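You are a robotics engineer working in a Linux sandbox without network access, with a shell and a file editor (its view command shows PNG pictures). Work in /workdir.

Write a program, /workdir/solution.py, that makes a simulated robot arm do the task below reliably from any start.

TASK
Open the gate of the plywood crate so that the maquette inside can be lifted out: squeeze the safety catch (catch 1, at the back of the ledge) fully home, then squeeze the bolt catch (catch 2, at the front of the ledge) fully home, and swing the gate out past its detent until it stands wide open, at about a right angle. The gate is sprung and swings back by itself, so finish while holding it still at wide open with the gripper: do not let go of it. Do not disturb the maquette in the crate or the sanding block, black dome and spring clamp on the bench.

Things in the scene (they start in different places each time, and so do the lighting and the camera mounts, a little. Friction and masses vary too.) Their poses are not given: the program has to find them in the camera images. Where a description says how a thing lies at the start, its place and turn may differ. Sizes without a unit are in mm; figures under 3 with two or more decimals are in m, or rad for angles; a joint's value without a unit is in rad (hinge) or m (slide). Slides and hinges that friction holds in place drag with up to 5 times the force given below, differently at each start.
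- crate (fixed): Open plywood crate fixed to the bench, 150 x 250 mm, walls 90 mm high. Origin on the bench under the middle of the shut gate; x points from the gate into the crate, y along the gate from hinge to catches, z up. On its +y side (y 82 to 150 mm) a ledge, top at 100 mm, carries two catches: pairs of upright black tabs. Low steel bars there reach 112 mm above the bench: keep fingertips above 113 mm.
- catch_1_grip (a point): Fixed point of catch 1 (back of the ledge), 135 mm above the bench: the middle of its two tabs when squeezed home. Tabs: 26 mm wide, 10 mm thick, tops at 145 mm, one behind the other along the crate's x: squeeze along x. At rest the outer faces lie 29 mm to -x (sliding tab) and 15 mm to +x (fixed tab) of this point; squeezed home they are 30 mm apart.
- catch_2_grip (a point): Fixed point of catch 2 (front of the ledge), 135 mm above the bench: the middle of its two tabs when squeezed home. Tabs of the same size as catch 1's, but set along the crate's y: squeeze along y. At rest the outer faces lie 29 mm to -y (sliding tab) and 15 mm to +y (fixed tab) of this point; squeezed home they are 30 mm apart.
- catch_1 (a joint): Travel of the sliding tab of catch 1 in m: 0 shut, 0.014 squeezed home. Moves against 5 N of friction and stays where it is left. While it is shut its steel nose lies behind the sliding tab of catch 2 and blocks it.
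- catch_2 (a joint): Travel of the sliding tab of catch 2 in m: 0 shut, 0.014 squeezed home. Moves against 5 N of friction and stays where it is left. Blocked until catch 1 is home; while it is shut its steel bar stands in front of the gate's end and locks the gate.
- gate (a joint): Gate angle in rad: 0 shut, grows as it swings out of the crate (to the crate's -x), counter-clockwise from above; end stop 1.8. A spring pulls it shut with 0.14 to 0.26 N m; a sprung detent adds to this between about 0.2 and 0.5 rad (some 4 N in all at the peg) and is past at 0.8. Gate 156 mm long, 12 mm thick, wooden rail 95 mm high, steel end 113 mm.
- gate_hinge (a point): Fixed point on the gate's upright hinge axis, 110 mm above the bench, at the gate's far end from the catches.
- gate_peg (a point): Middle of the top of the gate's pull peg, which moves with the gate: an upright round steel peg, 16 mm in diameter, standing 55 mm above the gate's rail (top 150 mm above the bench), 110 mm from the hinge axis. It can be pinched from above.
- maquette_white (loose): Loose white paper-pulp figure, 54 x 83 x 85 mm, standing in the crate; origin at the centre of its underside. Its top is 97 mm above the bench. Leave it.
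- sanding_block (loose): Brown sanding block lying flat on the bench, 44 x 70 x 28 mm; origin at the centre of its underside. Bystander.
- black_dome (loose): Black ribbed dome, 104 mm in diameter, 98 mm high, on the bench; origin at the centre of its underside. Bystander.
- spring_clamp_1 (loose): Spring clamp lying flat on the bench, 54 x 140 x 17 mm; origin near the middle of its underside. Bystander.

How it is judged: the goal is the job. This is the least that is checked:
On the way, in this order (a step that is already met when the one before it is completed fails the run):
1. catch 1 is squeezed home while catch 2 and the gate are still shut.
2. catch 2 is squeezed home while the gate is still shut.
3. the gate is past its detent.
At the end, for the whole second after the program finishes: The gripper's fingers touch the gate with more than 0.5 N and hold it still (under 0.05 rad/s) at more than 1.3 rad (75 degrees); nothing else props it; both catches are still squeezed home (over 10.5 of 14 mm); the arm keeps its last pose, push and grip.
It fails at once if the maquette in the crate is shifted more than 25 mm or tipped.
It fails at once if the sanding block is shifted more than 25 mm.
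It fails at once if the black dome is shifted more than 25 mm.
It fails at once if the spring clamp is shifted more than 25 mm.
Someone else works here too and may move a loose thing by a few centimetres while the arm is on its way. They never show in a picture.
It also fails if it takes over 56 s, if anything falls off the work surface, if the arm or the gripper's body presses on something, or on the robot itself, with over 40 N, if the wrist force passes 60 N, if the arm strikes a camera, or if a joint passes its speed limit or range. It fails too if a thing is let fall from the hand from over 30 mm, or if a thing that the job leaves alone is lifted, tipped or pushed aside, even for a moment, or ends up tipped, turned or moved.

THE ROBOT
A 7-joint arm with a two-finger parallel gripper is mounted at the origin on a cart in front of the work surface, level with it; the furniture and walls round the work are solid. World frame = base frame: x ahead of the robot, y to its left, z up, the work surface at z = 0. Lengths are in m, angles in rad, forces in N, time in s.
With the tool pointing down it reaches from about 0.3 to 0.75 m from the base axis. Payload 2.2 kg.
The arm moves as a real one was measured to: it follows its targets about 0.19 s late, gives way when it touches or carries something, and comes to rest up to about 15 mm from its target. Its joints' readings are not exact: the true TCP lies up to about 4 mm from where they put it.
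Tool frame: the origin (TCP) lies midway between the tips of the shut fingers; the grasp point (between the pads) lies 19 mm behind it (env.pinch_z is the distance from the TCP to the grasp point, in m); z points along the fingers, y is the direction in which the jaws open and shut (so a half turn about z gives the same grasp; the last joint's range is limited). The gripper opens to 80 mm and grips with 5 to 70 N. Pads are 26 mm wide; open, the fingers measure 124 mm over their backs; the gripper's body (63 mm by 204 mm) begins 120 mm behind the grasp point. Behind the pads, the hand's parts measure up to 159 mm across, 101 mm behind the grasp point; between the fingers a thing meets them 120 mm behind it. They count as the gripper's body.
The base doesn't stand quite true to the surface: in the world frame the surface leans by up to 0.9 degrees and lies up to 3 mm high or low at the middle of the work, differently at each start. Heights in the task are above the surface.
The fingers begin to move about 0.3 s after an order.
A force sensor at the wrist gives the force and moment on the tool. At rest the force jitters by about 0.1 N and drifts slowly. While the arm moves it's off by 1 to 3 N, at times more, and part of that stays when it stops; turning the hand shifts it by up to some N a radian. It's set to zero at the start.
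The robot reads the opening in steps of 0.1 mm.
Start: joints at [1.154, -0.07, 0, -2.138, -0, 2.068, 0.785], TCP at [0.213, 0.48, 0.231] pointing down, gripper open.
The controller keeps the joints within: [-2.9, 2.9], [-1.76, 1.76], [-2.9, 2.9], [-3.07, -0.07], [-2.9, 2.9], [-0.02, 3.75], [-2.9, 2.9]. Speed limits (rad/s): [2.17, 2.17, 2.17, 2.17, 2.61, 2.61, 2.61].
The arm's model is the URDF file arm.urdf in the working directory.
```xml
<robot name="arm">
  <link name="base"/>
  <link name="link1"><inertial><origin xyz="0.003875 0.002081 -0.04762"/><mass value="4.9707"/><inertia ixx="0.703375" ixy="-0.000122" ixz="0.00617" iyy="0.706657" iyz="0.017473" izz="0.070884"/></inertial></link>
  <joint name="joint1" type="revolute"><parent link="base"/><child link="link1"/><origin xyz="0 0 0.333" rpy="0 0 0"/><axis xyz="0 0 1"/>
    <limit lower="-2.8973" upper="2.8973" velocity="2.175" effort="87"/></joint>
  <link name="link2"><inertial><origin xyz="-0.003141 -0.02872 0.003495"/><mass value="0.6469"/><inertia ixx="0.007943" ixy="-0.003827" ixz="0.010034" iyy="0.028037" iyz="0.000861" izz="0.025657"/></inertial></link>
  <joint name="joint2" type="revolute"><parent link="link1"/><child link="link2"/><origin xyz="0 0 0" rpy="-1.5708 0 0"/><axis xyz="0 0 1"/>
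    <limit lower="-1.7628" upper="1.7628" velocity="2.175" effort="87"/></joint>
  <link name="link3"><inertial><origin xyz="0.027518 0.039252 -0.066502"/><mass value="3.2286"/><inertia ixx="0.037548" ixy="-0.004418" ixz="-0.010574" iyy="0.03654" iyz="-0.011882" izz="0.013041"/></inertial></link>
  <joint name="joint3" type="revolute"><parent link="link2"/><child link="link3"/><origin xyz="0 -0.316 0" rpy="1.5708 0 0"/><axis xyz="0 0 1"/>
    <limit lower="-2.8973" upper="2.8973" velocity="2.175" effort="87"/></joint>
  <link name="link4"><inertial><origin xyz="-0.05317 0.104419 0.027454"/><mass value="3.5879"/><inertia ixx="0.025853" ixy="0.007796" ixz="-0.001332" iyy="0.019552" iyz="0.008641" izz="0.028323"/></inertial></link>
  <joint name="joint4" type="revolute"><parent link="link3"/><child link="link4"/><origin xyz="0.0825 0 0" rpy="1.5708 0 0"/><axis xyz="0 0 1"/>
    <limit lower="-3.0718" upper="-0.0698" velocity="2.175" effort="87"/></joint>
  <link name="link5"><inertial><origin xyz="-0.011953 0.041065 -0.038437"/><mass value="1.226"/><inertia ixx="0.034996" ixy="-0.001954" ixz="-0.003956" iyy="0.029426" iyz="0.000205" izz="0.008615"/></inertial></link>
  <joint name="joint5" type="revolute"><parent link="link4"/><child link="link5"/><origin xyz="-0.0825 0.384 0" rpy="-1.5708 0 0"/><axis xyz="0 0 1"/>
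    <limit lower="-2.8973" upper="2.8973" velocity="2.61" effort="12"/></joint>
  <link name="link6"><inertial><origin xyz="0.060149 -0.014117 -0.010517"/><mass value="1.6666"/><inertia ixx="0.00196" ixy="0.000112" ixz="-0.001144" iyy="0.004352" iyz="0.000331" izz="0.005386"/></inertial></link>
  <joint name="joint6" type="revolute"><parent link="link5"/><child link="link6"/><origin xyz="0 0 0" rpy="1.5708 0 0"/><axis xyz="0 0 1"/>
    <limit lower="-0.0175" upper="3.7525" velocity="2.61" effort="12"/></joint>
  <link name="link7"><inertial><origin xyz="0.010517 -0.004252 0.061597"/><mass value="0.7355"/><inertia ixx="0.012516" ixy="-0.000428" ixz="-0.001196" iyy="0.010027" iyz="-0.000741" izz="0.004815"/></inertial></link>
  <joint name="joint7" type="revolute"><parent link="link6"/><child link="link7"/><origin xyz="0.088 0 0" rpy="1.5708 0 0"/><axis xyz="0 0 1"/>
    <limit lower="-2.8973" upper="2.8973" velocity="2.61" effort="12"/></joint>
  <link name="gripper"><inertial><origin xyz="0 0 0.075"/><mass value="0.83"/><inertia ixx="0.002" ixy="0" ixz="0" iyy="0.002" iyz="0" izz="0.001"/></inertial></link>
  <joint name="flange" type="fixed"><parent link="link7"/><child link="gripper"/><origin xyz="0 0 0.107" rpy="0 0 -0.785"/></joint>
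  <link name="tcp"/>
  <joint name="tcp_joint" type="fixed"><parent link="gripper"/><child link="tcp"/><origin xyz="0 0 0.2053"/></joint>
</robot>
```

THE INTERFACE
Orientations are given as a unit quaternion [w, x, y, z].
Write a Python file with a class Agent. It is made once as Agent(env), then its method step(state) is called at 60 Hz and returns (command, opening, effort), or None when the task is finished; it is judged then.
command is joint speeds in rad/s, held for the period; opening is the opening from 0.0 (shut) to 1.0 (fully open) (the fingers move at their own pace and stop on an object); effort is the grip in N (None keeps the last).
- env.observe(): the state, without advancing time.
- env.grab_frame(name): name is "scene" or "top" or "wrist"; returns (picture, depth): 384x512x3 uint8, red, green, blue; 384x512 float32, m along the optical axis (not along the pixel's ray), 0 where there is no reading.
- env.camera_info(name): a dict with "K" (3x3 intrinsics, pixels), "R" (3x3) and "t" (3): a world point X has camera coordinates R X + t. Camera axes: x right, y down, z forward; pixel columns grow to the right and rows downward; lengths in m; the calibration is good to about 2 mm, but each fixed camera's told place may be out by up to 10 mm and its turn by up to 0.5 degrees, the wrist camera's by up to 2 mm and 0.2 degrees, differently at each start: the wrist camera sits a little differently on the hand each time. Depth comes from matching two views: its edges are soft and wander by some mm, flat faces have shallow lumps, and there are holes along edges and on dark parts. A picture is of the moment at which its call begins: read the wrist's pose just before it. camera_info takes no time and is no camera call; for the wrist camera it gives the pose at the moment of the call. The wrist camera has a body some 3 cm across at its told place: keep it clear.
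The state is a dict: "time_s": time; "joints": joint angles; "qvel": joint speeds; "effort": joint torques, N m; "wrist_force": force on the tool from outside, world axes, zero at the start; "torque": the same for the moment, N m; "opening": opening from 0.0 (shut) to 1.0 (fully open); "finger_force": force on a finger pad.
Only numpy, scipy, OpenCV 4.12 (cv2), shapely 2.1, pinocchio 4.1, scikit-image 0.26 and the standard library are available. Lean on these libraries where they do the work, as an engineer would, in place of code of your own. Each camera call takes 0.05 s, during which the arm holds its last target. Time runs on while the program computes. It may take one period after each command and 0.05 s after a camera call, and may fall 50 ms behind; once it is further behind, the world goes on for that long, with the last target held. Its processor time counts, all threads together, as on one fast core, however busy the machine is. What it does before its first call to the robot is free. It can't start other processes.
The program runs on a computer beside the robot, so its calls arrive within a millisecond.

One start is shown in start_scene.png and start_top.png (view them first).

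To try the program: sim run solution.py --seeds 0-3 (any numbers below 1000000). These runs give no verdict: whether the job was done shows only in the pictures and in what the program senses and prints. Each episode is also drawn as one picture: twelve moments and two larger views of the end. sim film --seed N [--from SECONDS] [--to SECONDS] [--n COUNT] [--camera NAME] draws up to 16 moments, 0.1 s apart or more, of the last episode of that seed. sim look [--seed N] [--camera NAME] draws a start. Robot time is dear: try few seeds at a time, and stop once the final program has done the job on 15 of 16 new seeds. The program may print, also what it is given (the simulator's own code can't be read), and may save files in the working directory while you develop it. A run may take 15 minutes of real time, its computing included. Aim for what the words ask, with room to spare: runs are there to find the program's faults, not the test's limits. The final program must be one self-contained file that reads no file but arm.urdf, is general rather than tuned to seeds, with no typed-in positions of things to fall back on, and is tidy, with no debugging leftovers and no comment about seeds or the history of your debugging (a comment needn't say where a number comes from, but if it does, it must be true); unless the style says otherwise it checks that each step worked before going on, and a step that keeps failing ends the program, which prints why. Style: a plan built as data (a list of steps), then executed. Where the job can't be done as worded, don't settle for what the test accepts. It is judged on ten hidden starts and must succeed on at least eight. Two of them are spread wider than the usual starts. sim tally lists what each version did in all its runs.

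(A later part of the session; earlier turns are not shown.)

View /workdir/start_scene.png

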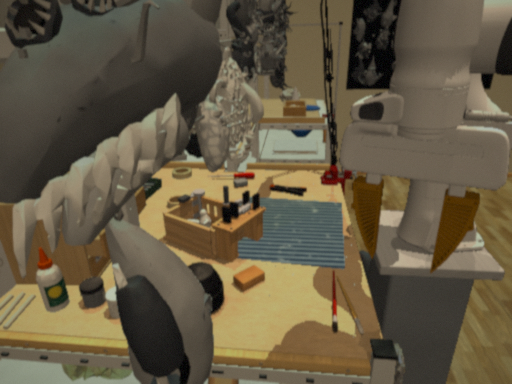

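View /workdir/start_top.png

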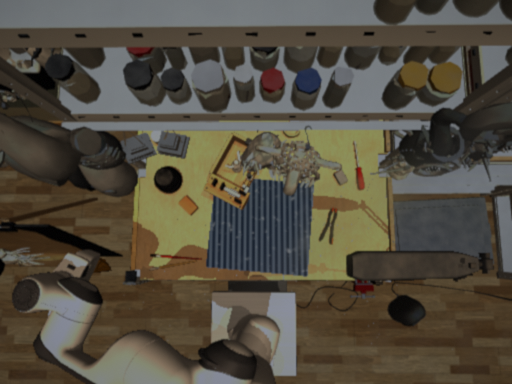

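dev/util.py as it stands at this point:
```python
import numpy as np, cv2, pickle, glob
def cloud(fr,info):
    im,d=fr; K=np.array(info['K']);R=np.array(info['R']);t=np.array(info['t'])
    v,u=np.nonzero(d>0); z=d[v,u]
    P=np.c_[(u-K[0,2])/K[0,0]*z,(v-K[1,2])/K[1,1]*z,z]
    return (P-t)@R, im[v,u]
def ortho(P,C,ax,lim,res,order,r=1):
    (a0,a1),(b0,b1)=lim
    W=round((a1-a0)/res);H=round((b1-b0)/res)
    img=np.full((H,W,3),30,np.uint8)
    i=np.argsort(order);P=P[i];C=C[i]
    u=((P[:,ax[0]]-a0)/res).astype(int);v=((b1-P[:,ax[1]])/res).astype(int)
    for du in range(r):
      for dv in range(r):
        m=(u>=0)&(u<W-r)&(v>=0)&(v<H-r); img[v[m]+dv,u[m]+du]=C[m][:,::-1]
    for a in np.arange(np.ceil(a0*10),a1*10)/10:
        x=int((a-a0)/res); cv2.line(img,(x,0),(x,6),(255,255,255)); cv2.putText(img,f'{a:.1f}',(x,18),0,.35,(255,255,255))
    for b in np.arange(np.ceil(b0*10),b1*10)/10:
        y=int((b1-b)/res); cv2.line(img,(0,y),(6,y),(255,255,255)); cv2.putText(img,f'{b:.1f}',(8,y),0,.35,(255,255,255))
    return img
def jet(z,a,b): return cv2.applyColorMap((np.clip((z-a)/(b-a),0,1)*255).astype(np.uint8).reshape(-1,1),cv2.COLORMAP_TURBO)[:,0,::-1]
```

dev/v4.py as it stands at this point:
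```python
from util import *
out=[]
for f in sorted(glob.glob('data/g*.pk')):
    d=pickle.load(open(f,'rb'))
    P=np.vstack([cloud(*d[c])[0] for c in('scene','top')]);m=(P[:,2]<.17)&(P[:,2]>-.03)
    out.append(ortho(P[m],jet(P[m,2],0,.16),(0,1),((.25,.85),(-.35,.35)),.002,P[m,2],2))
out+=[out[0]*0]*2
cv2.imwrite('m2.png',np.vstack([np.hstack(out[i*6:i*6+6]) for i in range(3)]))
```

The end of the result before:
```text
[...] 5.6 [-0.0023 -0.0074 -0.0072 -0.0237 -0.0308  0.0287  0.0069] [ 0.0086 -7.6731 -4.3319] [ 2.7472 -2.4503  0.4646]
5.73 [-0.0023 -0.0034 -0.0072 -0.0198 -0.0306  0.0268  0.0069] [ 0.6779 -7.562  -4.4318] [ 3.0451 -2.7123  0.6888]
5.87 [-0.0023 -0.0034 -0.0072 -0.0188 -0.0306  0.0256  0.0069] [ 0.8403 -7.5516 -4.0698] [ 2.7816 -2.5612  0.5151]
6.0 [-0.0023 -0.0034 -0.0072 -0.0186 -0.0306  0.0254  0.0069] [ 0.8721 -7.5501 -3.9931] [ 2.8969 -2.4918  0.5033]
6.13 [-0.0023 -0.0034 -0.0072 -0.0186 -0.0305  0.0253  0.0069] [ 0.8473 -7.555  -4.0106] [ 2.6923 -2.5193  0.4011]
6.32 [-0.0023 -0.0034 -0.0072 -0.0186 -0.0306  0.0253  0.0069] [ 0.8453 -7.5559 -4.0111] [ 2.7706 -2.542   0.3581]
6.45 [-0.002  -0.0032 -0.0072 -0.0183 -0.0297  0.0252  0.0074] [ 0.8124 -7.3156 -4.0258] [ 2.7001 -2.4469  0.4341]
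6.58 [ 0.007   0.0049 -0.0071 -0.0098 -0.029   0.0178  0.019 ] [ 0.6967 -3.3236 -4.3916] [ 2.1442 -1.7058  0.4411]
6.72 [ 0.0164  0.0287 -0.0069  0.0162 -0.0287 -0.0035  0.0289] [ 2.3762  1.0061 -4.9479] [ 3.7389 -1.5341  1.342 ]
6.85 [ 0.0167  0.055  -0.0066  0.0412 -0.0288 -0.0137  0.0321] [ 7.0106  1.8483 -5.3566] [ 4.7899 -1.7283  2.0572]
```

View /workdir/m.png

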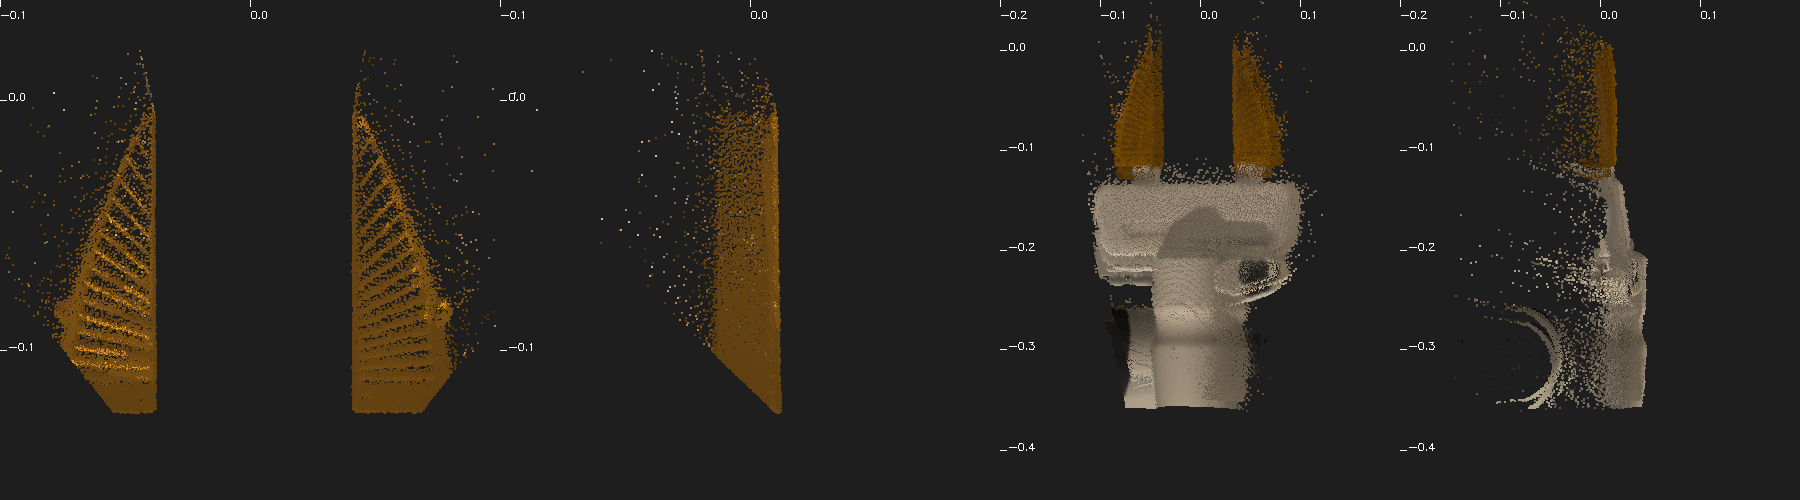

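```bash
cd /workdir; cat > dev/id.py <<'E'
from util import *
from scipy.optimize import least_squares
fr,log=pickle.load(open(sorted(glob.glob('data/s*.pk'))[-1],'rb'))
q=np.array([l[0]['joints'] for l in log]);qt=np.array([l[1] for l in log]);t=np.array([l[0]['time_s'] for l in log])
tt=np.arange(t[0],t[-1],1/60);q=np.array([np.interp(tt,t,c) for c in q.T]).T;qt=np.array([np.interp(tt,t,c) for c in qt.T]).T
v=np.gradient(q,axis=0)*60;a=np.gradient(v,axis=0)*60
np.set_printoptions(precision=4,suppress=True,linewidth=150)
img=np.full((7*150,1300,3),255,np.uint8)
for j in range(7):
    def res(p):
        s=0;S=[]
        for d in np.diff(q[:,j],prepend=q[0,j]):
            s+=(np.sign(d)-s)*(1-np.exp(-abs(d)/abs(p[3])));S.append(s)
        return qt[:,j]-q[:,j]-(p[0]*v[:,j]+p[1]*np.array(S)+p[2]+p[4]*a[:,j])
    r=least_squares(res,[.19,.02,0,.003,0],x_scale=[.1,.01,.01,.002,.01]);print(j,r.x,r.fun.std())
    e=qt[:,j]-q[:,j]-r.x[0]*v[:,j]
    for y,c in((e*1300,(0,0,255)),(v[:,j]*60,(255,0,0)),(r.fun*1300,(0,160,0))):
        cv2.polylines(img,[np.c_[np.arange(len(y)),j*150+75-y].astype(np.int32)],False,c)
cv2.imwrite('m.png',img)
E
python dev/id.py
```

View /workdir/m.png

```text
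0 [ 0.1657  0.0178 -0.0036  0.0003  0.0163] 0.00668603039970135
1 [ 0.2368  0.0245 -0.0115  0.0002  0.031 ] 0.008381622177739285
2 [ 0.0146 -0.1573  0.0043  0.2431  0.0075] 0.0016904402664503835
3 [ 0.2555  0.0185 -0.0024 -0.0001  0.0296] 0.013885366765959903
4 [ 0.1721  0.0327  0.0027 -0.0002  0.0132] 0.007468036320496154
5 [ 0.2047  0.0199 -0.0018 -0.0001  0.016 ] 0.009565177255299916
6 [0.1874 0.032  0.0043 0.0002 0.0153] 0.009002547873590484
```

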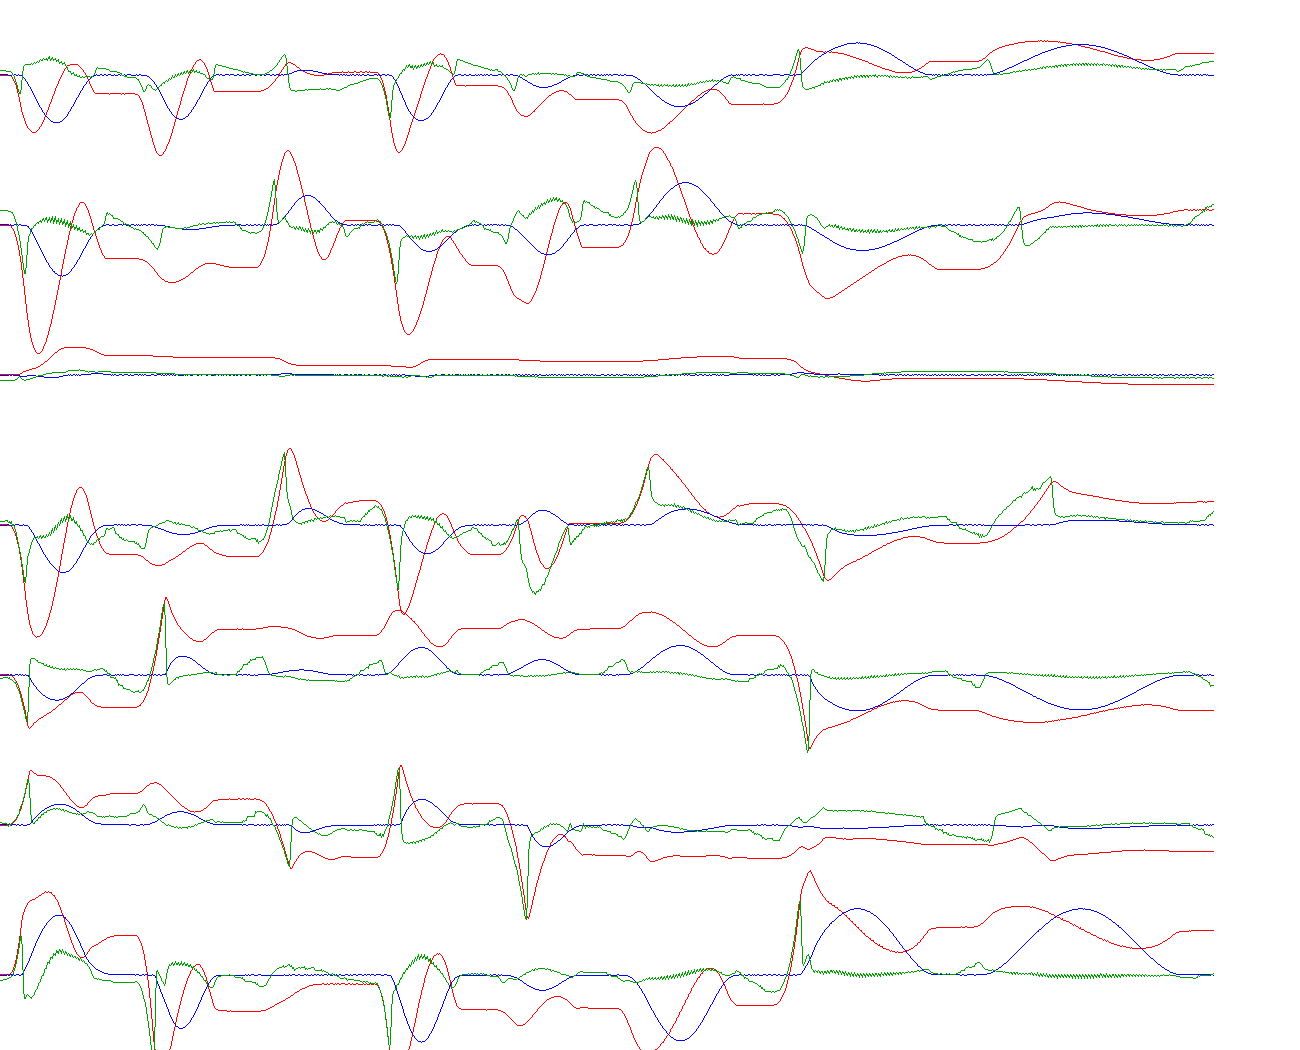

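```bash
cd /workdir; cat > solution.py <<'E'
"""Open the crate: squeeze catch 1, squeeze catch 2, swing the gate out and hold it.

The crate is found with the fixed cameras and measured with the wrist camera. Whatever hangs
over the bench is mapped from depth, and for every grip the hand leans so as to keep clear of it.
The job itself is the list PLAN at the end of this file. Units: m, rad, N, s.
"""
import os
from collections import deque, namedtuple

import cv2
import numpy as np
import pinocchio as pin
from scipy.interpolate import PchipInterpolator
from scipy.optimize import least_squares
from scipy.spatial import cKDTree
from scipy.spatial.transform import Rotation

DT = 1 / 60
TIME_LIMIT = 54.0
UP = np.array([0.0, 0.0, 1.0])


class StepFailed(Exception):
    """A step did not have the effect it should have."""


def turn_z(angle):
    c, s = np.cos(angle), np.sin(angle)
    return np.array([[c, -s, 0.0], [s, c, 0.0], [0.0, 0.0, 1.0]])


def apply(pose, points):
    return points @ pose.rotation.T + pose.translation


def shifted(pose, offset):
    return pin.SE3(pose.rotation, pose.translation + offset)


# ---------------------------------------------------------------- the crate, in its own frame

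Catch = namedtuple("Catch", "name grip axis")
CATCH_1 = Catch("catch 1", np.array([0.091, 0.110, 0.135]), np.array([1.0, 0.0, 0.0]))
CATCH_2 = Catch("catch 2", np.array([-0.007, 0.121, 0.135]), np.array([0.0, 1.0, 0.0]))
CATCH_TRAVEL = 0.014
CATCH_HOME_WIDTH = 0.030
HINGE = np.array([0.0, -0.078, 0.0])
PEG_ARM = np.array([0.0, 0.110, 0.0])
PEG_DIAMETER = 0.016
PEG_TOP = 0.150
WIDE_OPEN = np.pi / 2


def box(x, y, z, rounding=0.0):
    """Centre, half sizes and the radius of the upright edges."""
    spans = np.array([x, y, z], float)
    return np.r_[spans.mean(1), np.ptp(spans, axis=1) / 2, rounding]


def disc(centre, diameter, z):
    r = diameter / 2
    return box(centre[0] + np.array([-r, r]), centre[1] + np.array([-r, r]), z, r)


def tab(catch, along):
    centre = catch.grip + along * catch.axis
    half = np.where(catch.axis, 0.005, 0.013)
    return box(centre[0] + half[0] * np.array([-1, 1]), centre[1] + half[1] * np.array([-1, 1]),
               (0.100, 0.145))


LEDGE = box((-0.027, 0.131), (0.082, 0.150), (0.088, 0.100))
WALLS = [box((0.132, 0.144), (-0.098, 0.080), (0.0, 0.090)),
         box((0.020, 0.144), (-0.098, -0.086), (0.0, 0.090))]
RAIL = box((-0.006, 0.006), (-0.066, 0.078), (0.075, 0.095))
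STEEL = [box((-0.003, 0.062), (0.102, 0.118), (0.100, 0.112)),
         box((-0.019, -0.008), (0.068, 0.092), (0.100, 0.112)),
         disc(HINGE, 0.036, (0.100, 0.106))]
SHUT_GATE = [RAIL, box((-0.006, 0.006), (0.066, 0.078), (0.075, 0.113)),
             disc(HINGE + PEG_ARM, PEG_DIAMETER, (0.095, PEG_TOP))]


class Crate:
    """Where the crate stands and which catches are home."""

    def __init__(self, pose):
        self.pose = pose
        self.home = set()

    def boxes(self, with_gate=True):
        parts = [LEDGE] + WALLS + STEEL + (SHUT_GATE if with_gate else [])
        for catch in (CATCH_1, CATCH_2):
            slack = 0.0 if catch.name in self.home else CATCH_TRAVEL
            parts += [tab(catch, 0.010), tab(catch, -0.010 - slack)]
        return np.array(parts)

    def local(self, points):
        return apply(self.pose.inverse(), points)

    def peg(self, angle):
        return apply(self.pose, HINGE + turn_z(angle) @ PEG_ARM + PEG_TOP * UP)

    def gate_angle(self, point):
        x, y, _ = self.local(point) - HINGE
        return np.arctan2(-x, y)

    def refine(self, points, scales):
        """Fit the pose to depth points, trusting ever nearer ones; returns the points on tabs."""
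        boxes = self.boxes()
        pivot = LEDGE[:3]
        for scale in scales:
            local = self.local(points)
            local = local[local[:, 2] > 0.06]
            local = local[np.abs(box_distance(local, boxes)) < 3 * scale]
            if len(local) < 200:
                raise StepFailed("too little of the crate is in view")
            local = local[::len(local) // 1500 + 1]

            def change(x):
                rotation = pin.exp3(x[3:])
                return pin.SE3(rotation, pivot + x[:3] - rotation @ pivot)

            def misfit(x):
                return box_distance(apply(change(x).inverse(), local), boxes)

            def residuals(x):
                lean = (self.pose.rotation @ pin.exp3(x[3:]))[:2, 2]
                return np.r_[scale * np.arctan(misfit(x) / scale), 0.5 * lean, 0.5 * x[:3]]

            fit = least_squares(residuals, np.zeros(6), x_scale=[1, 1, 1, 10, 10, 10], max_nfev=6)
            self.pose = self.pose * change(fit.x)
        upper = self.local(points)
        upper = upper[upper[:, 2] > 0.125]
        upper = upper[box_distance(upper, boxes) < 0.02]
        return np.abs(box_distance(upper, boxes)) < 0.003


def box_distance(points, boxes):
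    """Signed distance from each point to the nearest box."""
    x, y, z = (np.abs(points[..., k, None] - boxes[:, k]) - boxes[:, 3 + k] for k in range(3))
    x, y = x + boxes[:, 6], y + boxes[:, 6]
    flat = corner_distance(x, y) - boxes[:, 6]
    return corner_distance(flat, z).min(-1)


def corner_distance(a, b):
    outside = np.sqrt(np.maximum(a, 0) ** 2 + np.maximum(b, 0) ** 2)
    return outside + np.minimum(np.maximum(a, b), 0)


# ---------------------------------------------------------------- seeing

class View:
    """One depth picture with its camera pose."""

    def __init__(self, depth, info):
        self.depth = depth
        self.K, self.R, self.t = (np.asarray(info[key], float) for key in "KRt")

    def points(self, max_step):
        """World points, without those smeared across a depth step of over max_step per metre."""
        kernel = np.ones((3, 3), np.uint8)
        near = cv2.erode(np.where(self.depth > 0, self.depth, np.float32(99)), kernel)
        step = cv2.dilate(self.depth, kernel) - near
        v, u = np.nonzero((self.depth > 0) & (step < max_step * self.depth))
        rays = np.c_[u, v, np.ones(len(u))] @ np.linalg.inv(self.K).T
        return (rays * self.depth[v, u, None] - self.t) @ self.R

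    def sees_through(self, points):
        """Which of the points lie in space that this picture shows to be empty."""
        near = cv2.erode(np.where(self.depth > 0, self.depth, np.float32(99)), np.ones((5, 5)))
        x, y, z = ((points @ self.R.T + self.t) @ self.K.T).T
        u, v = np.round([x, y] / np.maximum(z, 1e-3)).astype(int)
        inside = (z > 0.1) & (u >= 0) & (u < near.shape[1]) & (v >= 0) & (v < near.shape[0])
        behind = near[v * inside, u * inside]
        return inside & (behind < 99) & (behind > z + 0.015)


def within_reach(points):
    return points[(np.hypot(points[:, 0], points[:, 1]) < 0.95) & (points[:, 0] > 0.1)
                  & (points[:, 2] > -0.05) & (points[:, 2] < 0.95)]


def levelled(points):
    """Take out a fixed camera's height error by putting the bench at z = 0."""
    bench = points[np.abs(points[:, 2]) < 0.035][::10]
    for band in (0.02, 0.01, 0.005):
        design = np.c_[bench[:, :2], np.ones(len(bench))]
        plane = np.linalg.lstsq(design, bench[:, 2], rcond=None)[0]
        bench = bench[np.abs(design @ plane - bench[:, 2]) < band]
    return points - np.outer(points[:, :2] @ plane[:2] + plane[2], UP)


def match_crate(points):
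    """Best match of the crate's outline in a height map: its pose and a score of at most 1."""
    cell, corner, size, half = 0.005, np.array([0.0, -0.7]), (200, 280), 42
    points = points[points[:, 2] < 0.16]
    index = np.floor((points[:, :2] - corner) / cell).astype(int)
    keep = np.all((index >= 0) & (index < size), axis=1)
    height = np.full(size, -1.0)
    np.maximum.at(height, tuple(index[keep].T), points[keep, 2])
    evidence = (1.0 * (height > 0.07) - 1.0 * ((height > -1) & (height < 0.04))).astype(np.float32)

    steps = np.arange(-half, half + 1) * cell
    grid = np.stack(np.meshgrid(steps, steps, [0.089], indexing="ij"), -1)[:, :, 0]
    gap = box_distance(grid, np.array([LEDGE, RAIL] + WALLS))
    template = np.where(gap < 0.002, 1.0, -0.4 * ((gap > 0.012) & (gap < 0.04))).astype(np.float32)
    best = (-np.inf, None)
    for degrees in range(0, 360, 4):
        turned = cv2.warpAffine(template, cv2.getRotationMatrix2D((half, half), degrees, 1),
                                template.shape)
        _, score, _, (col, row) = cv2.minMaxLoc(cv2.matchTemplate(evidence, turned, cv2.TM_CCORR))
        if score > best[0]:
            origin = corner + (np.array([row, col]) + half + 0.5) * cell
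            best = (score, pin.SE3(turn_z(np.radians(degrees)), np.r_[origin, 0.0]))
    return best[1], best[0] / np.abs(template).sum()


def thinned(points, cell=0.008, least=2):
    """One point for each cell that holds enough of them."""
    keys = np.floor(points / cell + 500).astype(np.int64) @ [1, 1000, 1000000]
    _, group, counts = np.unique(keys, return_inverse=True, return_counts=True)
    means = np.stack([np.bincount(group, axis) for axis in points.T], 1) / counts[:, None]
    return means[counts >= least]


# ---------------------------------------------------------------- the arm's geometry

MAX_OPENING = 0.080
PAD_HALF_WIDTH = 0.013
CAMERA_IN_HAND = np.array([0.074, 0.007, -0.185])
LINK_BALLS = {  # joint number: balls (x, y, z, radius) that cover its link
    2: [(0, 0, 0.04, 0.08), (0, 0, -0.04, 0.08), (0, -0.10, 0, 0.07), (0, -0.19, 0, 0.07)],
    3: [(0, 0, -0.06, 0.07), (0.08, 0.05, 0, 0.07)],
    4: [(0, 0, 0.05, 0.07), (-0.08, 0.08, 0, 0.07)],
    5: [(0, 0, -0.22, 0.06), (0, 0.05, -0.15, 0.05), (0, 0.08, -0.08, 0.04), (0, 0.07, 0, 0.06)],
    6: [(0, 0, 0.01, 0.06), (0.088, 0.035, 0, 0.05), (0.088, -0.015, 0, 0.052)],
    7: [(0, 0, 0.075, 0.05), (0.042, 0.042, 0.08, 0.03)],
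}


def hand_balls(opening):
    """Balls (x, y, z, radius) in the tool frame that cover fingers, gripper body and camera."""
    balls = [(*CAMERA_IN_HAND, 0.028)]
    balls += [(0, y, z, 0.036) for y in np.linspace(-0.076, 0.076, 5) for z in (-0.163, -0.185)]
    for back in (0.004, 0.013, 0.024, 0.037, 0.052, 0.07, 0.09, 0.112):
        radius = min(0.004 + 0.17 * back, 0.021)
        across = PAD_HALF_WIDTH - radius
        balls += [(x, side * (opening / 2 + radius), -back, radius) for side in (-1, 1)
                  for x in ((-across, across) if across > 0.002 else (0,))]
    return np.array(balls)


def hand_pose(tcp, heading, lean):
    """Fingers pointing down, then leant so that they point towards the heading; jaws level."""
    rotation = Rotation.from_euler("ZYX", [heading, -lean, np.pi]).as_matrix()
    return pin.SE3(rotation, np.asarray(tcp, float))


class Arm:
    """Kinematics and shape of the arm."""

    def __init__(self):
        beside = os.path.join(os.path.dirname(os.path.abspath(__file__)), "arm.urdf")
        self.model = pin.buildModelFromUrdf("arm.urdf" if os.path.exists("arm.urdf") else beside)
        self.data = self.model.createData()
        self.tcp = self.model.getFrameId("tcp")
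        self.lower, self.upper = self.model.lowerPositionLimit, self.model.upperPositionLimit
        self.link_balls = {joint: np.array(balls, float) for joint, balls in LINK_BALLS.items()}
        self.link_radii = np.concatenate([balls[:, 3] for balls in self.link_balls.values()])

    def pose(self, q):
        pin.framesForwardKinematics(self.model, self.data, q)
        return self.data.oMf[self.tcp].copy()

    def link_centres(self, q):
        pin.forwardKinematics(self.model, self.data, q)
        return np.vstack([apply(self.data.oMi[joint], balls[:, :3])
                          for joint, balls in self.link_balls.items()])

    def slack(self, q):
        """Angle left before the nearest joint limit."""
        return min(np.min(q - self.lower), np.min(self.upper - q))

    def solve(self, target, near=None):
        """Joints for a pose, continuing from near or else in an easy posture; None if none."""
        bearing = np.arctan2(target.translation[1], target.translation[0])
        heading = np.arctan2(target.rotation[0, 1], -target.rotation[1, 1])
        twist = (bearing - heading + np.pi) % (2 * np.pi) - np.pi
        easy = np.array([bearing, -0.2, 0.0, -2.3, 0.0, 2.3, np.clip(0.785 + twist, -2.4, 2.4)])
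        q = easy.copy() if near is None else near.copy()
        posture_steps = 20 if near is None else 0
        for count in range(posture_steps + 20):
            now = self.pose(q)
            error = np.r_[target.translation - now.translation,
                          pin.log3(target.rotation @ now.rotation.T)]
            if count >= posture_steps and np.abs(error).max() < 1e-4:
                return q
            jacobian = pin.computeFrameJacobian(self.model, self.data, q, self.tcp,
                                                pin.LOCAL_WORLD_ALIGNED)
            drift = 0.4 * (easy - q) if count < posture_steps else np.zeros(7)
            step = drift + jacobian.T @ np.linalg.solve(jacobian @ jacobian.T + 1e-4 * np.eye(6),
                                                        error - jacobian @ drift)
            q += step * min(1.0, 0.4 / (np.abs(step).max() + 1e-9))
        return None

    def follow(self, poses, near=None):
        """Joints along a list of poses; None if one is out of reach."""
        path = []
        for pose in poses:
            near = self.solve(pose, near)
            if near is None:
                return None
            path.append(near)
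        return np.array(path)


# ---------------------------------------------------------------- planning

LOOSE_THINGS_TOP = 0.10   # the whole arm stays above the loose things, wherever they are put
AMPLE_ROOM = 0.035        # more clearance than this earns nothing
LEAST_ROOM = 0.003
JOINT_SLACK = 0.12
CATCH_OPENING = 0.066
PEG_OPENING = 0.044
SWING_ANGLES = np.linspace(0, WIDE_OPEN, 9)

Grip = namedtuple("Grip", "heading lean turn", defaults=[0.0])  # crate frame; turn goes with the gate


def approach(pose):
    """Poses from a stand-off in to the given one."""
    axis = pose.rotation[:, 2]
    back = -0.07 * axis + 0.015 * np.hypot(axis[0], axis[1]) * UP
    return [shifted(pose, share * back) for share in np.linspace(1, 0, 5)]


def pinch_pose(point, tip_height, reach, heading, lean):
    """Pose whose pads close on an upright thing, their lowest corner at tip_height."""
    ahead = reach * np.sin(lean) * turn_z(heading)[:, 0]
    height = tip_height + PAD_HALF_WIDTH * abs(np.sin(lean))
    return hand_pose(np.r_[point[:2] + ahead[:2], height], heading, lean)


def catch_poses(crate, catch, grip):
    between_tabs = catch.grip - CATCH_TRAVEL / 2 * catch.axis
    return approach(crate.pose * pinch_pose(between_tabs, 0.121, 0.014, grip.heading, grip.lean))


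def swing_poses(crate, grip):
    return [crate.pose * pinch_pose(HINGE + turn_z(angle) @ PEG_ARM, 0.115, 0.022,
                                    grip.heading + grip.turn * angle, grip.lean)
            for angle in SWING_ANGLES]


def peg_poses(crate, grip):
    swing = swing_poses(crate, grip)
    return approach(swing[0]) + swing[1:]


class Planner:
    """Chooses grips and routes that keep clear of the crate and of what hangs over the bench."""

    def __init__(self, arm, crate):
        self.arm, self.crate = arm, crate
        self.obstacles = np.empty((0, 3))
        self.tree = None

    def add(self, points, q, least):
        """Map the points that are neither the robot, the crate nor low on the bench."""
        points = thinned(points[points[:, 2] > LOOSE_THINGS_TOP + 0.03], least=least)
        hand = hand_balls(MAX_OPENING)
        centres = np.vstack([self.arm.link_centres(q), apply(self.arm.pose(q), hand[:, :3])])
        radii = np.r_[self.arm.link_radii, hand[:, 3]]
        off_robot = (np.linalg.norm(points[:, None] - centres, axis=2) - radii).min(1) > 0.045
        local = self.crate.local(points)
        off_crate = (box_distance(local, self.crate.boxes()) > 0.05) | (local[:, 2] > 0.172)
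        points = np.vstack([self.obstacles, points[off_robot & off_crate]])
        company = cKDTree(points).query_ball_point(points, 0.016, return_length=True)
        self.obstacles = points[company >= 5]
        self.tree = cKDTree(self.obstacles)

    def clear(self, view):
        self.obstacles = self.obstacles[~view.sees_through(self.obstacles)]

    def ball_room(self, centres, radii):
        distance = self.tree.query(centres, distance_upper_bound=radii.max() + AMPLE_ROOM)[0]
        return min(np.min(distance - radii), AMPLE_ROOM)

    def hand_room(self, poses, opening, crate_margin=0.0, with_gate=True):
        """Clearance of the hand from the obstacles; negative also if it is too near the crate."""
        balls = hand_balls(opening)
        centres = np.array([apply(pose, balls[:, :3]) for pose in poses])
        local = self.crate.local(centres)
        low = local[..., 2] - balls[:, 3] < PEG_TOP + crate_margin
        if low.any():
            radii = np.broadcast_to(balls[:, 3], low.shape)[low]
            gap = np.min(box_distance(local[low], self.crate.boxes(with_gate)) - radii)
            if gap < crate_margin or np.min(local[low][:, 2] - radii) < LOOSE_THINGS_TOP:
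                return -1.0
        return self.ball_room(centres, balls[:, 3])

    def arm_room(self, path):
        if path is None or self.arm.slack(path) < JOINT_SLACK:
            return -1.0
        centres = np.array([self.arm.link_centres(q) for q in path])
        radii = self.arm.link_radii
        wrist, wrist_radii = centres[:, -6:], radii[-6:]
        from_column = np.hypot(wrist[..., 0], wrist[..., 1]) - wrist_radii
        if np.min(centres[..., 2] - radii) < LOOSE_THINGS_TOP + 0.02 or from_column.min() < 0.13:
            return -1.0
        return self.ball_room(centres, radii)

    def choose(self, what, options):
        """Best of the options (choice, poses, hand room, cost): the choice and its first joints."""
        best, best_score, best_room = None, -np.inf, -1.0
        for choice, poses, room, cost in sorted(options, key=lambda o: o[3] - o[2]):
            if room - cost <= best_score or room < LEAST_ROOM:
                continue
            path = self.arm.follow(poses)
            room = min(room, self.arm_room(path))
            if room < LEAST_ROOM:
                continue
            score = room - cost - 0.02 * max(0.0, 0.35 - self.arm.slack(path))
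            if score > best_score:
                best, best_score, best_room = (choice, path[0]), score, room
        if best is None:
            raise StepFailed(f"no way to {what} keeps clear of the surroundings")
        print(f"  {what}: {1000 * best_room:.0f} mm of room")
        return best

    def lookout(self, skip):
        """Joints from which the wrist camera has a clear view of the tabs and the peg."""
        marks = np.array([apply(self.crate.pose, CATCH_1.grip), apply(self.crate.pose, CATCH_2.grip),
                          self.crate.peg(0)])
        centre = marks.mean(0)
        bearing = np.arctan2(centre[1], centre[0])
        options = []
        for side in np.radians([-45, -30, -15, 0, 15, 30]):
            for lean in np.radians([20, 30, 40, 50]):
                if (side, lean) in skip:
                    continue
                pose = hand_pose(centre, bearing + side, lean)
                pose = shifted(pose, pose.rotation @ [-0.035, 0.0, -0.14])
                eye = apply(pose, CAMERA_IN_HAND)
                sight = marks + np.linspace(0.1, 0.9, 17)[:, None, None] * (eye - marks)
                hidden = np.mean(self.tree.query(sight)[0].min(0) < 0.012)
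                options.append(((side, lean), [pose], self.hand_room([pose], MAX_OPENING, 0.025),
                                0.04 * hidden + 0.004 * abs(side) + 0.01 * abs(lean - 0.6)))
        return self.choose("look at the crate", options)

    def catch_grip(self, catch):
        square = np.arctan2(catch.axis[1], catch.axis[0]) + np.pi / 2
        options = []
        for heading in (square, square + np.pi):
            for lean in np.radians(np.arange(-70, 71, 5)):
                grip = Grip(heading, lean)
                poses = catch_poses(self.crate, catch, grip)
                options.append((grip, poses, self.hand_room(poses, CATCH_OPENING, 0.004),
                                0.008 * lean ** 2 + 0.004 * (lean < 0)))
        return self.choose(f"reach {catch.name}", options)

    def peg_grip(self):
        outward = self.crate.pose.rotation.T @ self.crate.peg(0)
        bearing = np.arctan2(outward[1], outward[0])
        options = []
        for side in np.radians(np.arange(-75, 61, 15)):
            for lean in np.radians([0, 20, 35, 45, 55, 62, 70]):
                start = approach(swing_poses(self.crate, Grip(bearing + side, lean))[0])
                start_room = self.hand_room(start, PEG_OPENING, 0.005)
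                if start_room < LEAST_ROOM:
                    continue
                for turn in (0.0, 0.25, 0.5, 0.75):
                    grip = Grip(bearing + side, lean, turn)
                    swing = swing_poses(self.crate, grip)[1:]
                    room = self.hand_room(swing, PEG_DIAMETER, 0.005, with_gate=False)
                    options.append((grip, start + swing, min(room, start_room),
                                    0.008 * lean ** 2 + 0.008 * (1 - turn)))
        return self.choose("swing the gate", options)

    def route(self, start, goal, opening):
        """Joint path through free space: straight, or bowed up and back towards the robot."""
        shares = np.linspace(0, 1, 21)
        straight = start + shares[:, None] * (goal - start)
        poses = [self.arm.pose(q) for q in straight]
        needed = min(self.hand_room([poses[0], poses[-1]], opening), self.arm_room(straight[[0, -1]]))
        best, best_room = None, LEAST_ROOM - 0.002
        bows = [(back, up) for back in (0, 0.03, 0.06, 0.10, 0.15) for up in (0, 0.025, 0.05, 0.10)]
        for back, up in sorted(bows, key=lambda bow: np.hypot(*bow)):
            bowed = [shifted(pose, np.sqrt(4 * share * (1 - share)) * np.array([-back, 0.0, up]))
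                     for pose, share in zip(poses, shares)]
            room = self.hand_room(bowed, opening, 0.012)
            if room <= best_room:
                continue
            path = [self.arm.solve(pose, q) for pose, q in zip(bowed, straight)]
            if any(q is None for q in path):
                continue
            room = min(room, self.arm_room(np.array(path)))
            if room > best_room:
                best, best_room = np.array(path), room
            if best is not None and best_room >= needed - 0.003:
                break
        if best is None:
            raise StepFailed("no route keeps clear of the surroundings")
        return best
E
cat > dev/off.py <<'E'
import sys,time;sys.path.insert(0,'.')
from util import *
from solution import *
np.set_printoptions(precision=3,suppress=True,linewidth=170)
arm=Arm()
fr,log=pickle.load(open(sorted(glob.glob('data/s*.pk'))[-1],'rb'))
for f in sorted(glob.glob('data/g*.pk')):
    d=pickle.load(open(f,'rb'));t0=time.process_time()
    cl=[levelled(within_reach(View(d[c][0][1],d[c][1]).points(.04))) for c in('scene','top')]
    pose,sc=match_crate(np.vstack(cl));cr=Crate(pose);pl=Planner(arm,cr)
    pl.add(np.vstack(cl),d['st']['joints'],2)
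    print(pose.translation,round(np.degrees(pin.log3(pose.rotation)[2])),round(sc,2),len(pl.obstacles),round(time.process_time()-t0,2))
    if len(sys.argv)>1:
        for k in eval(sys.argv[1]):
            v=View(fr[k][0][1],fr[k][1]);pl.clear(v);pl.add(within_reach(v.points(.04)),fr[k][2]['joints'],3)
    q=d['st']['joints']
    for fn in (lambda:pl.lookout([]),lambda:pl.catch_grip(CATCH_1),lambda:pl.catch_grip(CATCH_2),pl.peg_grip):
        t0=time.process_time()
        try:
            g,q1=fn();print('      ',np.degrees(g[:2]),g[2:],q1,round(time.process_time()-t0,2),end=' ');t0=time.process_time()
            pl.route(q,q1,.066);q=q1;print(round(time.process_time()-t0,2))
        except StepFailed as e: print('   FAIL',e)
P=pl.obstacles
cv2.imwrite('m.png',np.hstack([ortho(P,jet(P[:,2],0,1),(0,1),((0,1.),(-.7,.7)),.002,-P[:,2],2),ortho(P,jet(P[:,1],-.5,.5),(0,2),((0,1.),(0,1.4)),.002,-abs(P[:,1]),2),ortho(P,jet(P[:,0],.3,.8),(1,2),((-.7,.7),(0,1.4)),.002,-P[:,0],2)]))
E
OMP_NUM_THREADS=1 python dev/off.py
```

View /workdir/m.png

```text
[ 0.588 -0.067  0.   ] 40 0.63 12510 0.24
  look at the crate: 35 mm of room
       [ 0. 20.] () [ 0.032 -0.535 -0.    -2.638 -0.     2.453  0.785] 0.01 0.0
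  reach catch 1: 35 mm of room
       [270.  35.] (0.0,) [ 0.275 -0.01   0.122 -2.289 -0.818  2.295  2.608] 0.03 0.0
  reach catch 2: 35 mm of room
       [360.  55.] (0.0,) [ 0.794 -0.926 -1.346 -2.934  0.106  3.017 -0.609] 0.03 0.05
   FAIL no way to swing the gate keeps clear of the surroundings
[ 0.608 -0.067  0.   ] 48 0.63 12246 0.19
  look at the crate: 35 mm of room
       [ 0. 20.] () [ 0.021 -0.505 -0.    -2.616 -0.     2.459  0.785] 0.01 0.0
  reach catch 1: 35 mm of room
       [270.  35.] (0.0,) [ 0.199 -0.074  0.151 -2.38  -0.857  2.423  2.501] 0.03 0.0
  reach catch 2: 23 mm of room
       [360.  60.] (0.0,) [-0.211 -0.142 -0.324 -2.655  1.364  2.139 -1.625] 0.03 0.02
   FAIL no way to swing the gate keeps clear of the surroundings
[ 0.547 -0.007  0.   ] 68 0.73 12389 0.2
  look at the crate: 35 mm of room
       [-45.  30.] () [ 0.184 -0.637  0.363 -2.722 -0.361  2.294  2.182] 0.02 0.0
  reach catch 1: 35 mm of room
       [90.  0.] (0.0,) [ 0.23  -0.131 -0.    -2.316 -0.     2.185 -1.743] 0.02 0.0
  reach catch 2: 35 mm of room
       [360.  55.] (0.0,) [-0.178 -0.163 -0.412 -2.596  0.968  1.955 -1.598] 0.03 0.02
  swing the gate: 6 mm of room
       [-22.503  55.   ] (0.0,) [-0.12  -0.209 -0.313 -2.683  1.359  2.296 -1.517] 0.17 0.0
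[ 0.578 -0.002  0.   ] 64 0.75 12722 0.19
  look at the crate: 35 mm of room
       [ 0. 20.] () [ 0.119 -0.676 -0.    -2.737 -0.     2.411  0.785] 0.01 0.0
  reach catch 1: 35 mm of room
       [270.  15.] (0.0,) [ 0.229 -0.189  0.093 -2.431 -0.25   2.416  1.734] 0.02 0.0
  reach catch 2: 34 mm of room
       [360.  65.] (0.0,) [-0.31  -0.004 -0.308 -2.563  1.191  1.847 -1.758] 0.03 0.02
   FAIL no way to swing the gate keeps clear of the surroundings
[0.532 0.058 0.   ] 56 0.8 12153 0.19
  look at the crate: 35 mm of room
       [ 0. 20.] () [ 0.266 -0.762 -0.    -2.79  -0.     2.378  0.785] 0.02 0.0
  reach catch 1: 35 mm of room
       [270.   5.] (0.0,) [ 0.385 -0.081  0.026 -2.267 -0.091  2.231  1.843] 0.02 0.0
  reach catch 2: 35 mm of room
       [360.   0.] (0.0,) [ 0.26  -0.253 -0.    -2.444 -0.     2.192  0.068] 0.02 0.0
  swing the gate: 9 mm of room
       [-92.525  35.   ] (0.0,) [ 0.029 -0.318  0.353 -2.65  -0.776  2.547  2.419] 0.19 0.0
[ 0.593 -0.057  0.   ] 52 0.66 12730 0.19
  look at the crate: 35 mm of room
       [ 0. 20.] () [ 0.034 -0.577 -0.    -2.67  -0.     2.442  0.785] 0.01 0.0
  reach catch 1: 35 mm of room
       [270.  30.] (0.0,) [ 0.141 -0.153  0.186 -2.45  -0.695  2.481  2.297] 0.02 0.0
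  reach catch 2: 35 mm of room
       [360.  55.] (0.0,) [-0.14  -0.206 -0.375 -2.656  1.199  2.18  -1.517] 0.03 0.01
  swing the gate: 4 mm of room
       [-25.812  55.   ] (0.25,) [ 1.037 -0.832 -1.521 -2.86  -0.078  3.328 -0.286] 0.12 0.01
[ 0.608 -0.077  0.   ] 44 0.6 12731 0.19
  look at the crate: 35 mm of room
       [ 0. 20.] () [ 0.009 -0.486 -0.    -2.601 -0.     2.463  0.785] 0.01 0.0
  reach catch 1: 35 mm of room
       [ 90. -40.] (0.0,) [ 0.253 -0.023  0.136 -2.342 -0.978  2.342 -0.462] 0.03 0.01
  reach catch 2: 35 mm of room
       [360.  70.] (0.0,) [-0.334 -0.031 -0.295 -2.686  1.55   1.967 -1.838] 0.03 0.01
   FAIL no way to swing the gate keeps clear of the surroundings
[ 0.547 -0.117  0.   ] 36 0.61 12606 0.19
  look at the crate: 35 mm of room
       [ 0. 20.] () [-0.058 -0.657 -0.    -2.725 -0.     2.417  0.785] 0.01 0.0
  reach catch 1: 35 mm of room
       [ 90. -40.] (0.0,) [ 0.16  -0.099  0.214 -2.42  -0.924  2.279 -0.398] 0.03 0.01
  reach catch 2: 35 mm of room
       [180. -40.] (0.0,) [-0.    -0.518 -0.349 -2.843  0.856  2.614  2.258] 0.03 0.04
  swing the gate: 23 mm of room
       [-0.831 70.   ] (0.5,) [-0.513  0.031 -0.247 -2.631  1.579  1.963 -1.842] 0.13 0.0
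[ 0.613 -0.057  0.   ] 48 0.66 12982 0.19
  look at the crate: 35 mm of room
       [ 0. 20.] () [ 0.039 -0.487 -0.    -2.601 -0.     2.463  0.785] 0.01 0.0
  reach catch 1: 35 mm of room
       [ 90. -40.] (0.0,) [ 0.259 -0.047  0.15  -2.375 -0.995  2.379 -0.482] 0.03 0.01
  reach catch 2: 17 mm of room
       [360.  60.] (0.0,) [-0.187 -0.144 -0.315 -2.658  1.391  2.158 -1.623] 0.03 0.02
   FAIL no way to swing the gate keeps clear of the surroundings
[ 0.552 -0.102  0.   ] 64 0.69 12620 0.2
  look at the crate: 35 mm of room
       [-45.  30.] () [-0.013 -0.608  0.36  -2.703 -0.376  2.303  2.187] 0.02 0.0
  reach catch 1: 35 mm of room
       [270.  25.] (0.0,) [-0.079 -0.451  0.245 -2.751 -0.303  2.654  1.644] 0.03 0.0
  reach catch 2: 35 mm of room
       [360.  55.] (0.0,) [-0.474 -0.03  -0.293 -2.449  0.934  1.843 -1.642] 0.03 0.01
  swing the gate: 22 mm of room
       [-28.588  55.   ] (0.25,) [-0.311 -0.171 -0.282 -2.646  1.379  2.291 -1.516] 0.12 0.0
[ 0.547 -0.072  0.   ] 48 0.68 12847 0.19
  look at the crate: 35 mm of room
       [ 0. 20.] () [ 0.014 -0.728 -0.    -2.77  -0.     2.391  0.785] 0.02 0.0
  reach catch 1: 35 mm of room
       [270.  25.] (0.0,) [ 0.099 -0.228  0.206 -2.498 -0.518  2.437  2.195] 0.02 0.0
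  reach catch 2: 35 mm of room
       [360.  40.] (0.0,) [ 0.189 -0.543 -0.579 -2.811  0.642  2.521 -0.91 ] 0.03 0.01
  swing the gate: 35 mm of room
       [-8.571 70.   ] (0.25,) [-0.437  0.011 -0.266 -2.657  1.564  1.959 -1.849] 0.17 0.0
[ 0.547 -0.077  0.   ] 44 0.67 12824 0.21
  look at the crate: 35 mm of room
       [ 0. 20.] () [ 0.01  -0.706 -0.    -2.757 -0.     2.4    0.785] 0.02 0.0
  reach catch 1: 35 mm of room
       [270.  30.] (0.0,) [ 0.122 -0.19   0.224 -2.473 -0.668  2.399  2.411] 0.03 0.0
  reach catch 2: 35 mm of room
       [360.  40.] (0.0,) [ 0.27  -0.599 -0.634 -2.856  0.572  2.624 -0.781] 0.03 0.01
  swing the gate: 23 mm of room
       [-4.922 70.   ] (0.25,) [-0.444  0.014 -0.262 -2.652  1.567  1.96  -1.847] 0.18 0.0
[0.613 0.098 0.   ] 48 0.67 12467 0.19
  look at the crate: 35 mm of room
       [ 0. 30.] () [ 0.303 -0.536 -0.    -2.784 -0.     2.772  0.785] 0.01 0.0
  reach catch 1: 35 mm of room
       [ 90. -45.] (0.0,) [ 0.737  0.204  0.001 -2.07  -0.959  2.107 -0.297] 0.03 0.01
  reach catch 2: 35 mm of room
       [360.  55.] (0.0,) [ 1.274 -0.853 -1.437 -2.927 -0.069  3.286 -0.31 ] 0.03 0.05
   FAIL no way to swing the gate keeps clear of the surroundings
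[ 0.608 -0.002  0.   ] 48 0.63 12459 0.19
  look at the crate: 35 mm of room
       [ 0. 20.] () [ 0.136 -0.488 -0.    -2.602 -0.     2.463  0.785] 0.01 0.0
  reach catch 1: 35 mm of room
       [270.  30.] (0.0,) [ 0.359  0.005  0.088 -2.25  -0.699  2.339  2.44 ] 0.02 0.0
  reach catch 2: 21 mm of room
       [360.  55.] (0.0,) [ 0.031 -0.276 -0.312 -2.734  1.415  2.379 -1.489] 0.03 0.01
   FAIL no way to swing the gate keeps clear of the surroundings
[0.628 0.043 0.   ] 68 0.73 12524 0.19
  look at the crate: 35 mm of room
       [ 0. 20.] () [ 0.18  -0.49  -0.    -2.603 -0.     2.463  0.785] 0.01 0.0
  reach catch 1: 35 mm of room
       [270.  20.] (0.0,) [ 0.305 -0.087  0.082 -2.346 -0.385  2.477  1.835] 0.02 0.0
  reach catch 2: 5 mm of room
       [360. -15.] (0.0,) [ 0.258  0.122  0.024 -1.981 -0.222  1.93  -0.024] 0.04 0.01
   FAIL no way to swing the gate keeps clear of the surroundings
[ 0.497 -0.137  0.   ] 36 0.67 12708 0.19
  look at the crate: 35 mm of room
       [-45.  30.] () [-0.019 -0.666  0.365 -2.741 -0.347  2.283  2.178] 0.02 0.0
  reach catch 1: 35 mm of room
       [270.  30.] (0.0,) [-0.029 -0.285  0.29  -2.562 -0.614  2.391  2.42 ] 0.03 0.0
  reach catch 2: 35 mm of room
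       [360.  25.] (0.0,) [-0.047 -0.616 -0.307 -2.836  0.29   2.482 -0.375] 0.03 0.0
  swing the gate: 35 mm of room
       [-4.125 45.   ] (0.5,) [-0.11  -0.384 -0.466 -2.749  1.025  2.513 -1.172] 0.16 0.0
```

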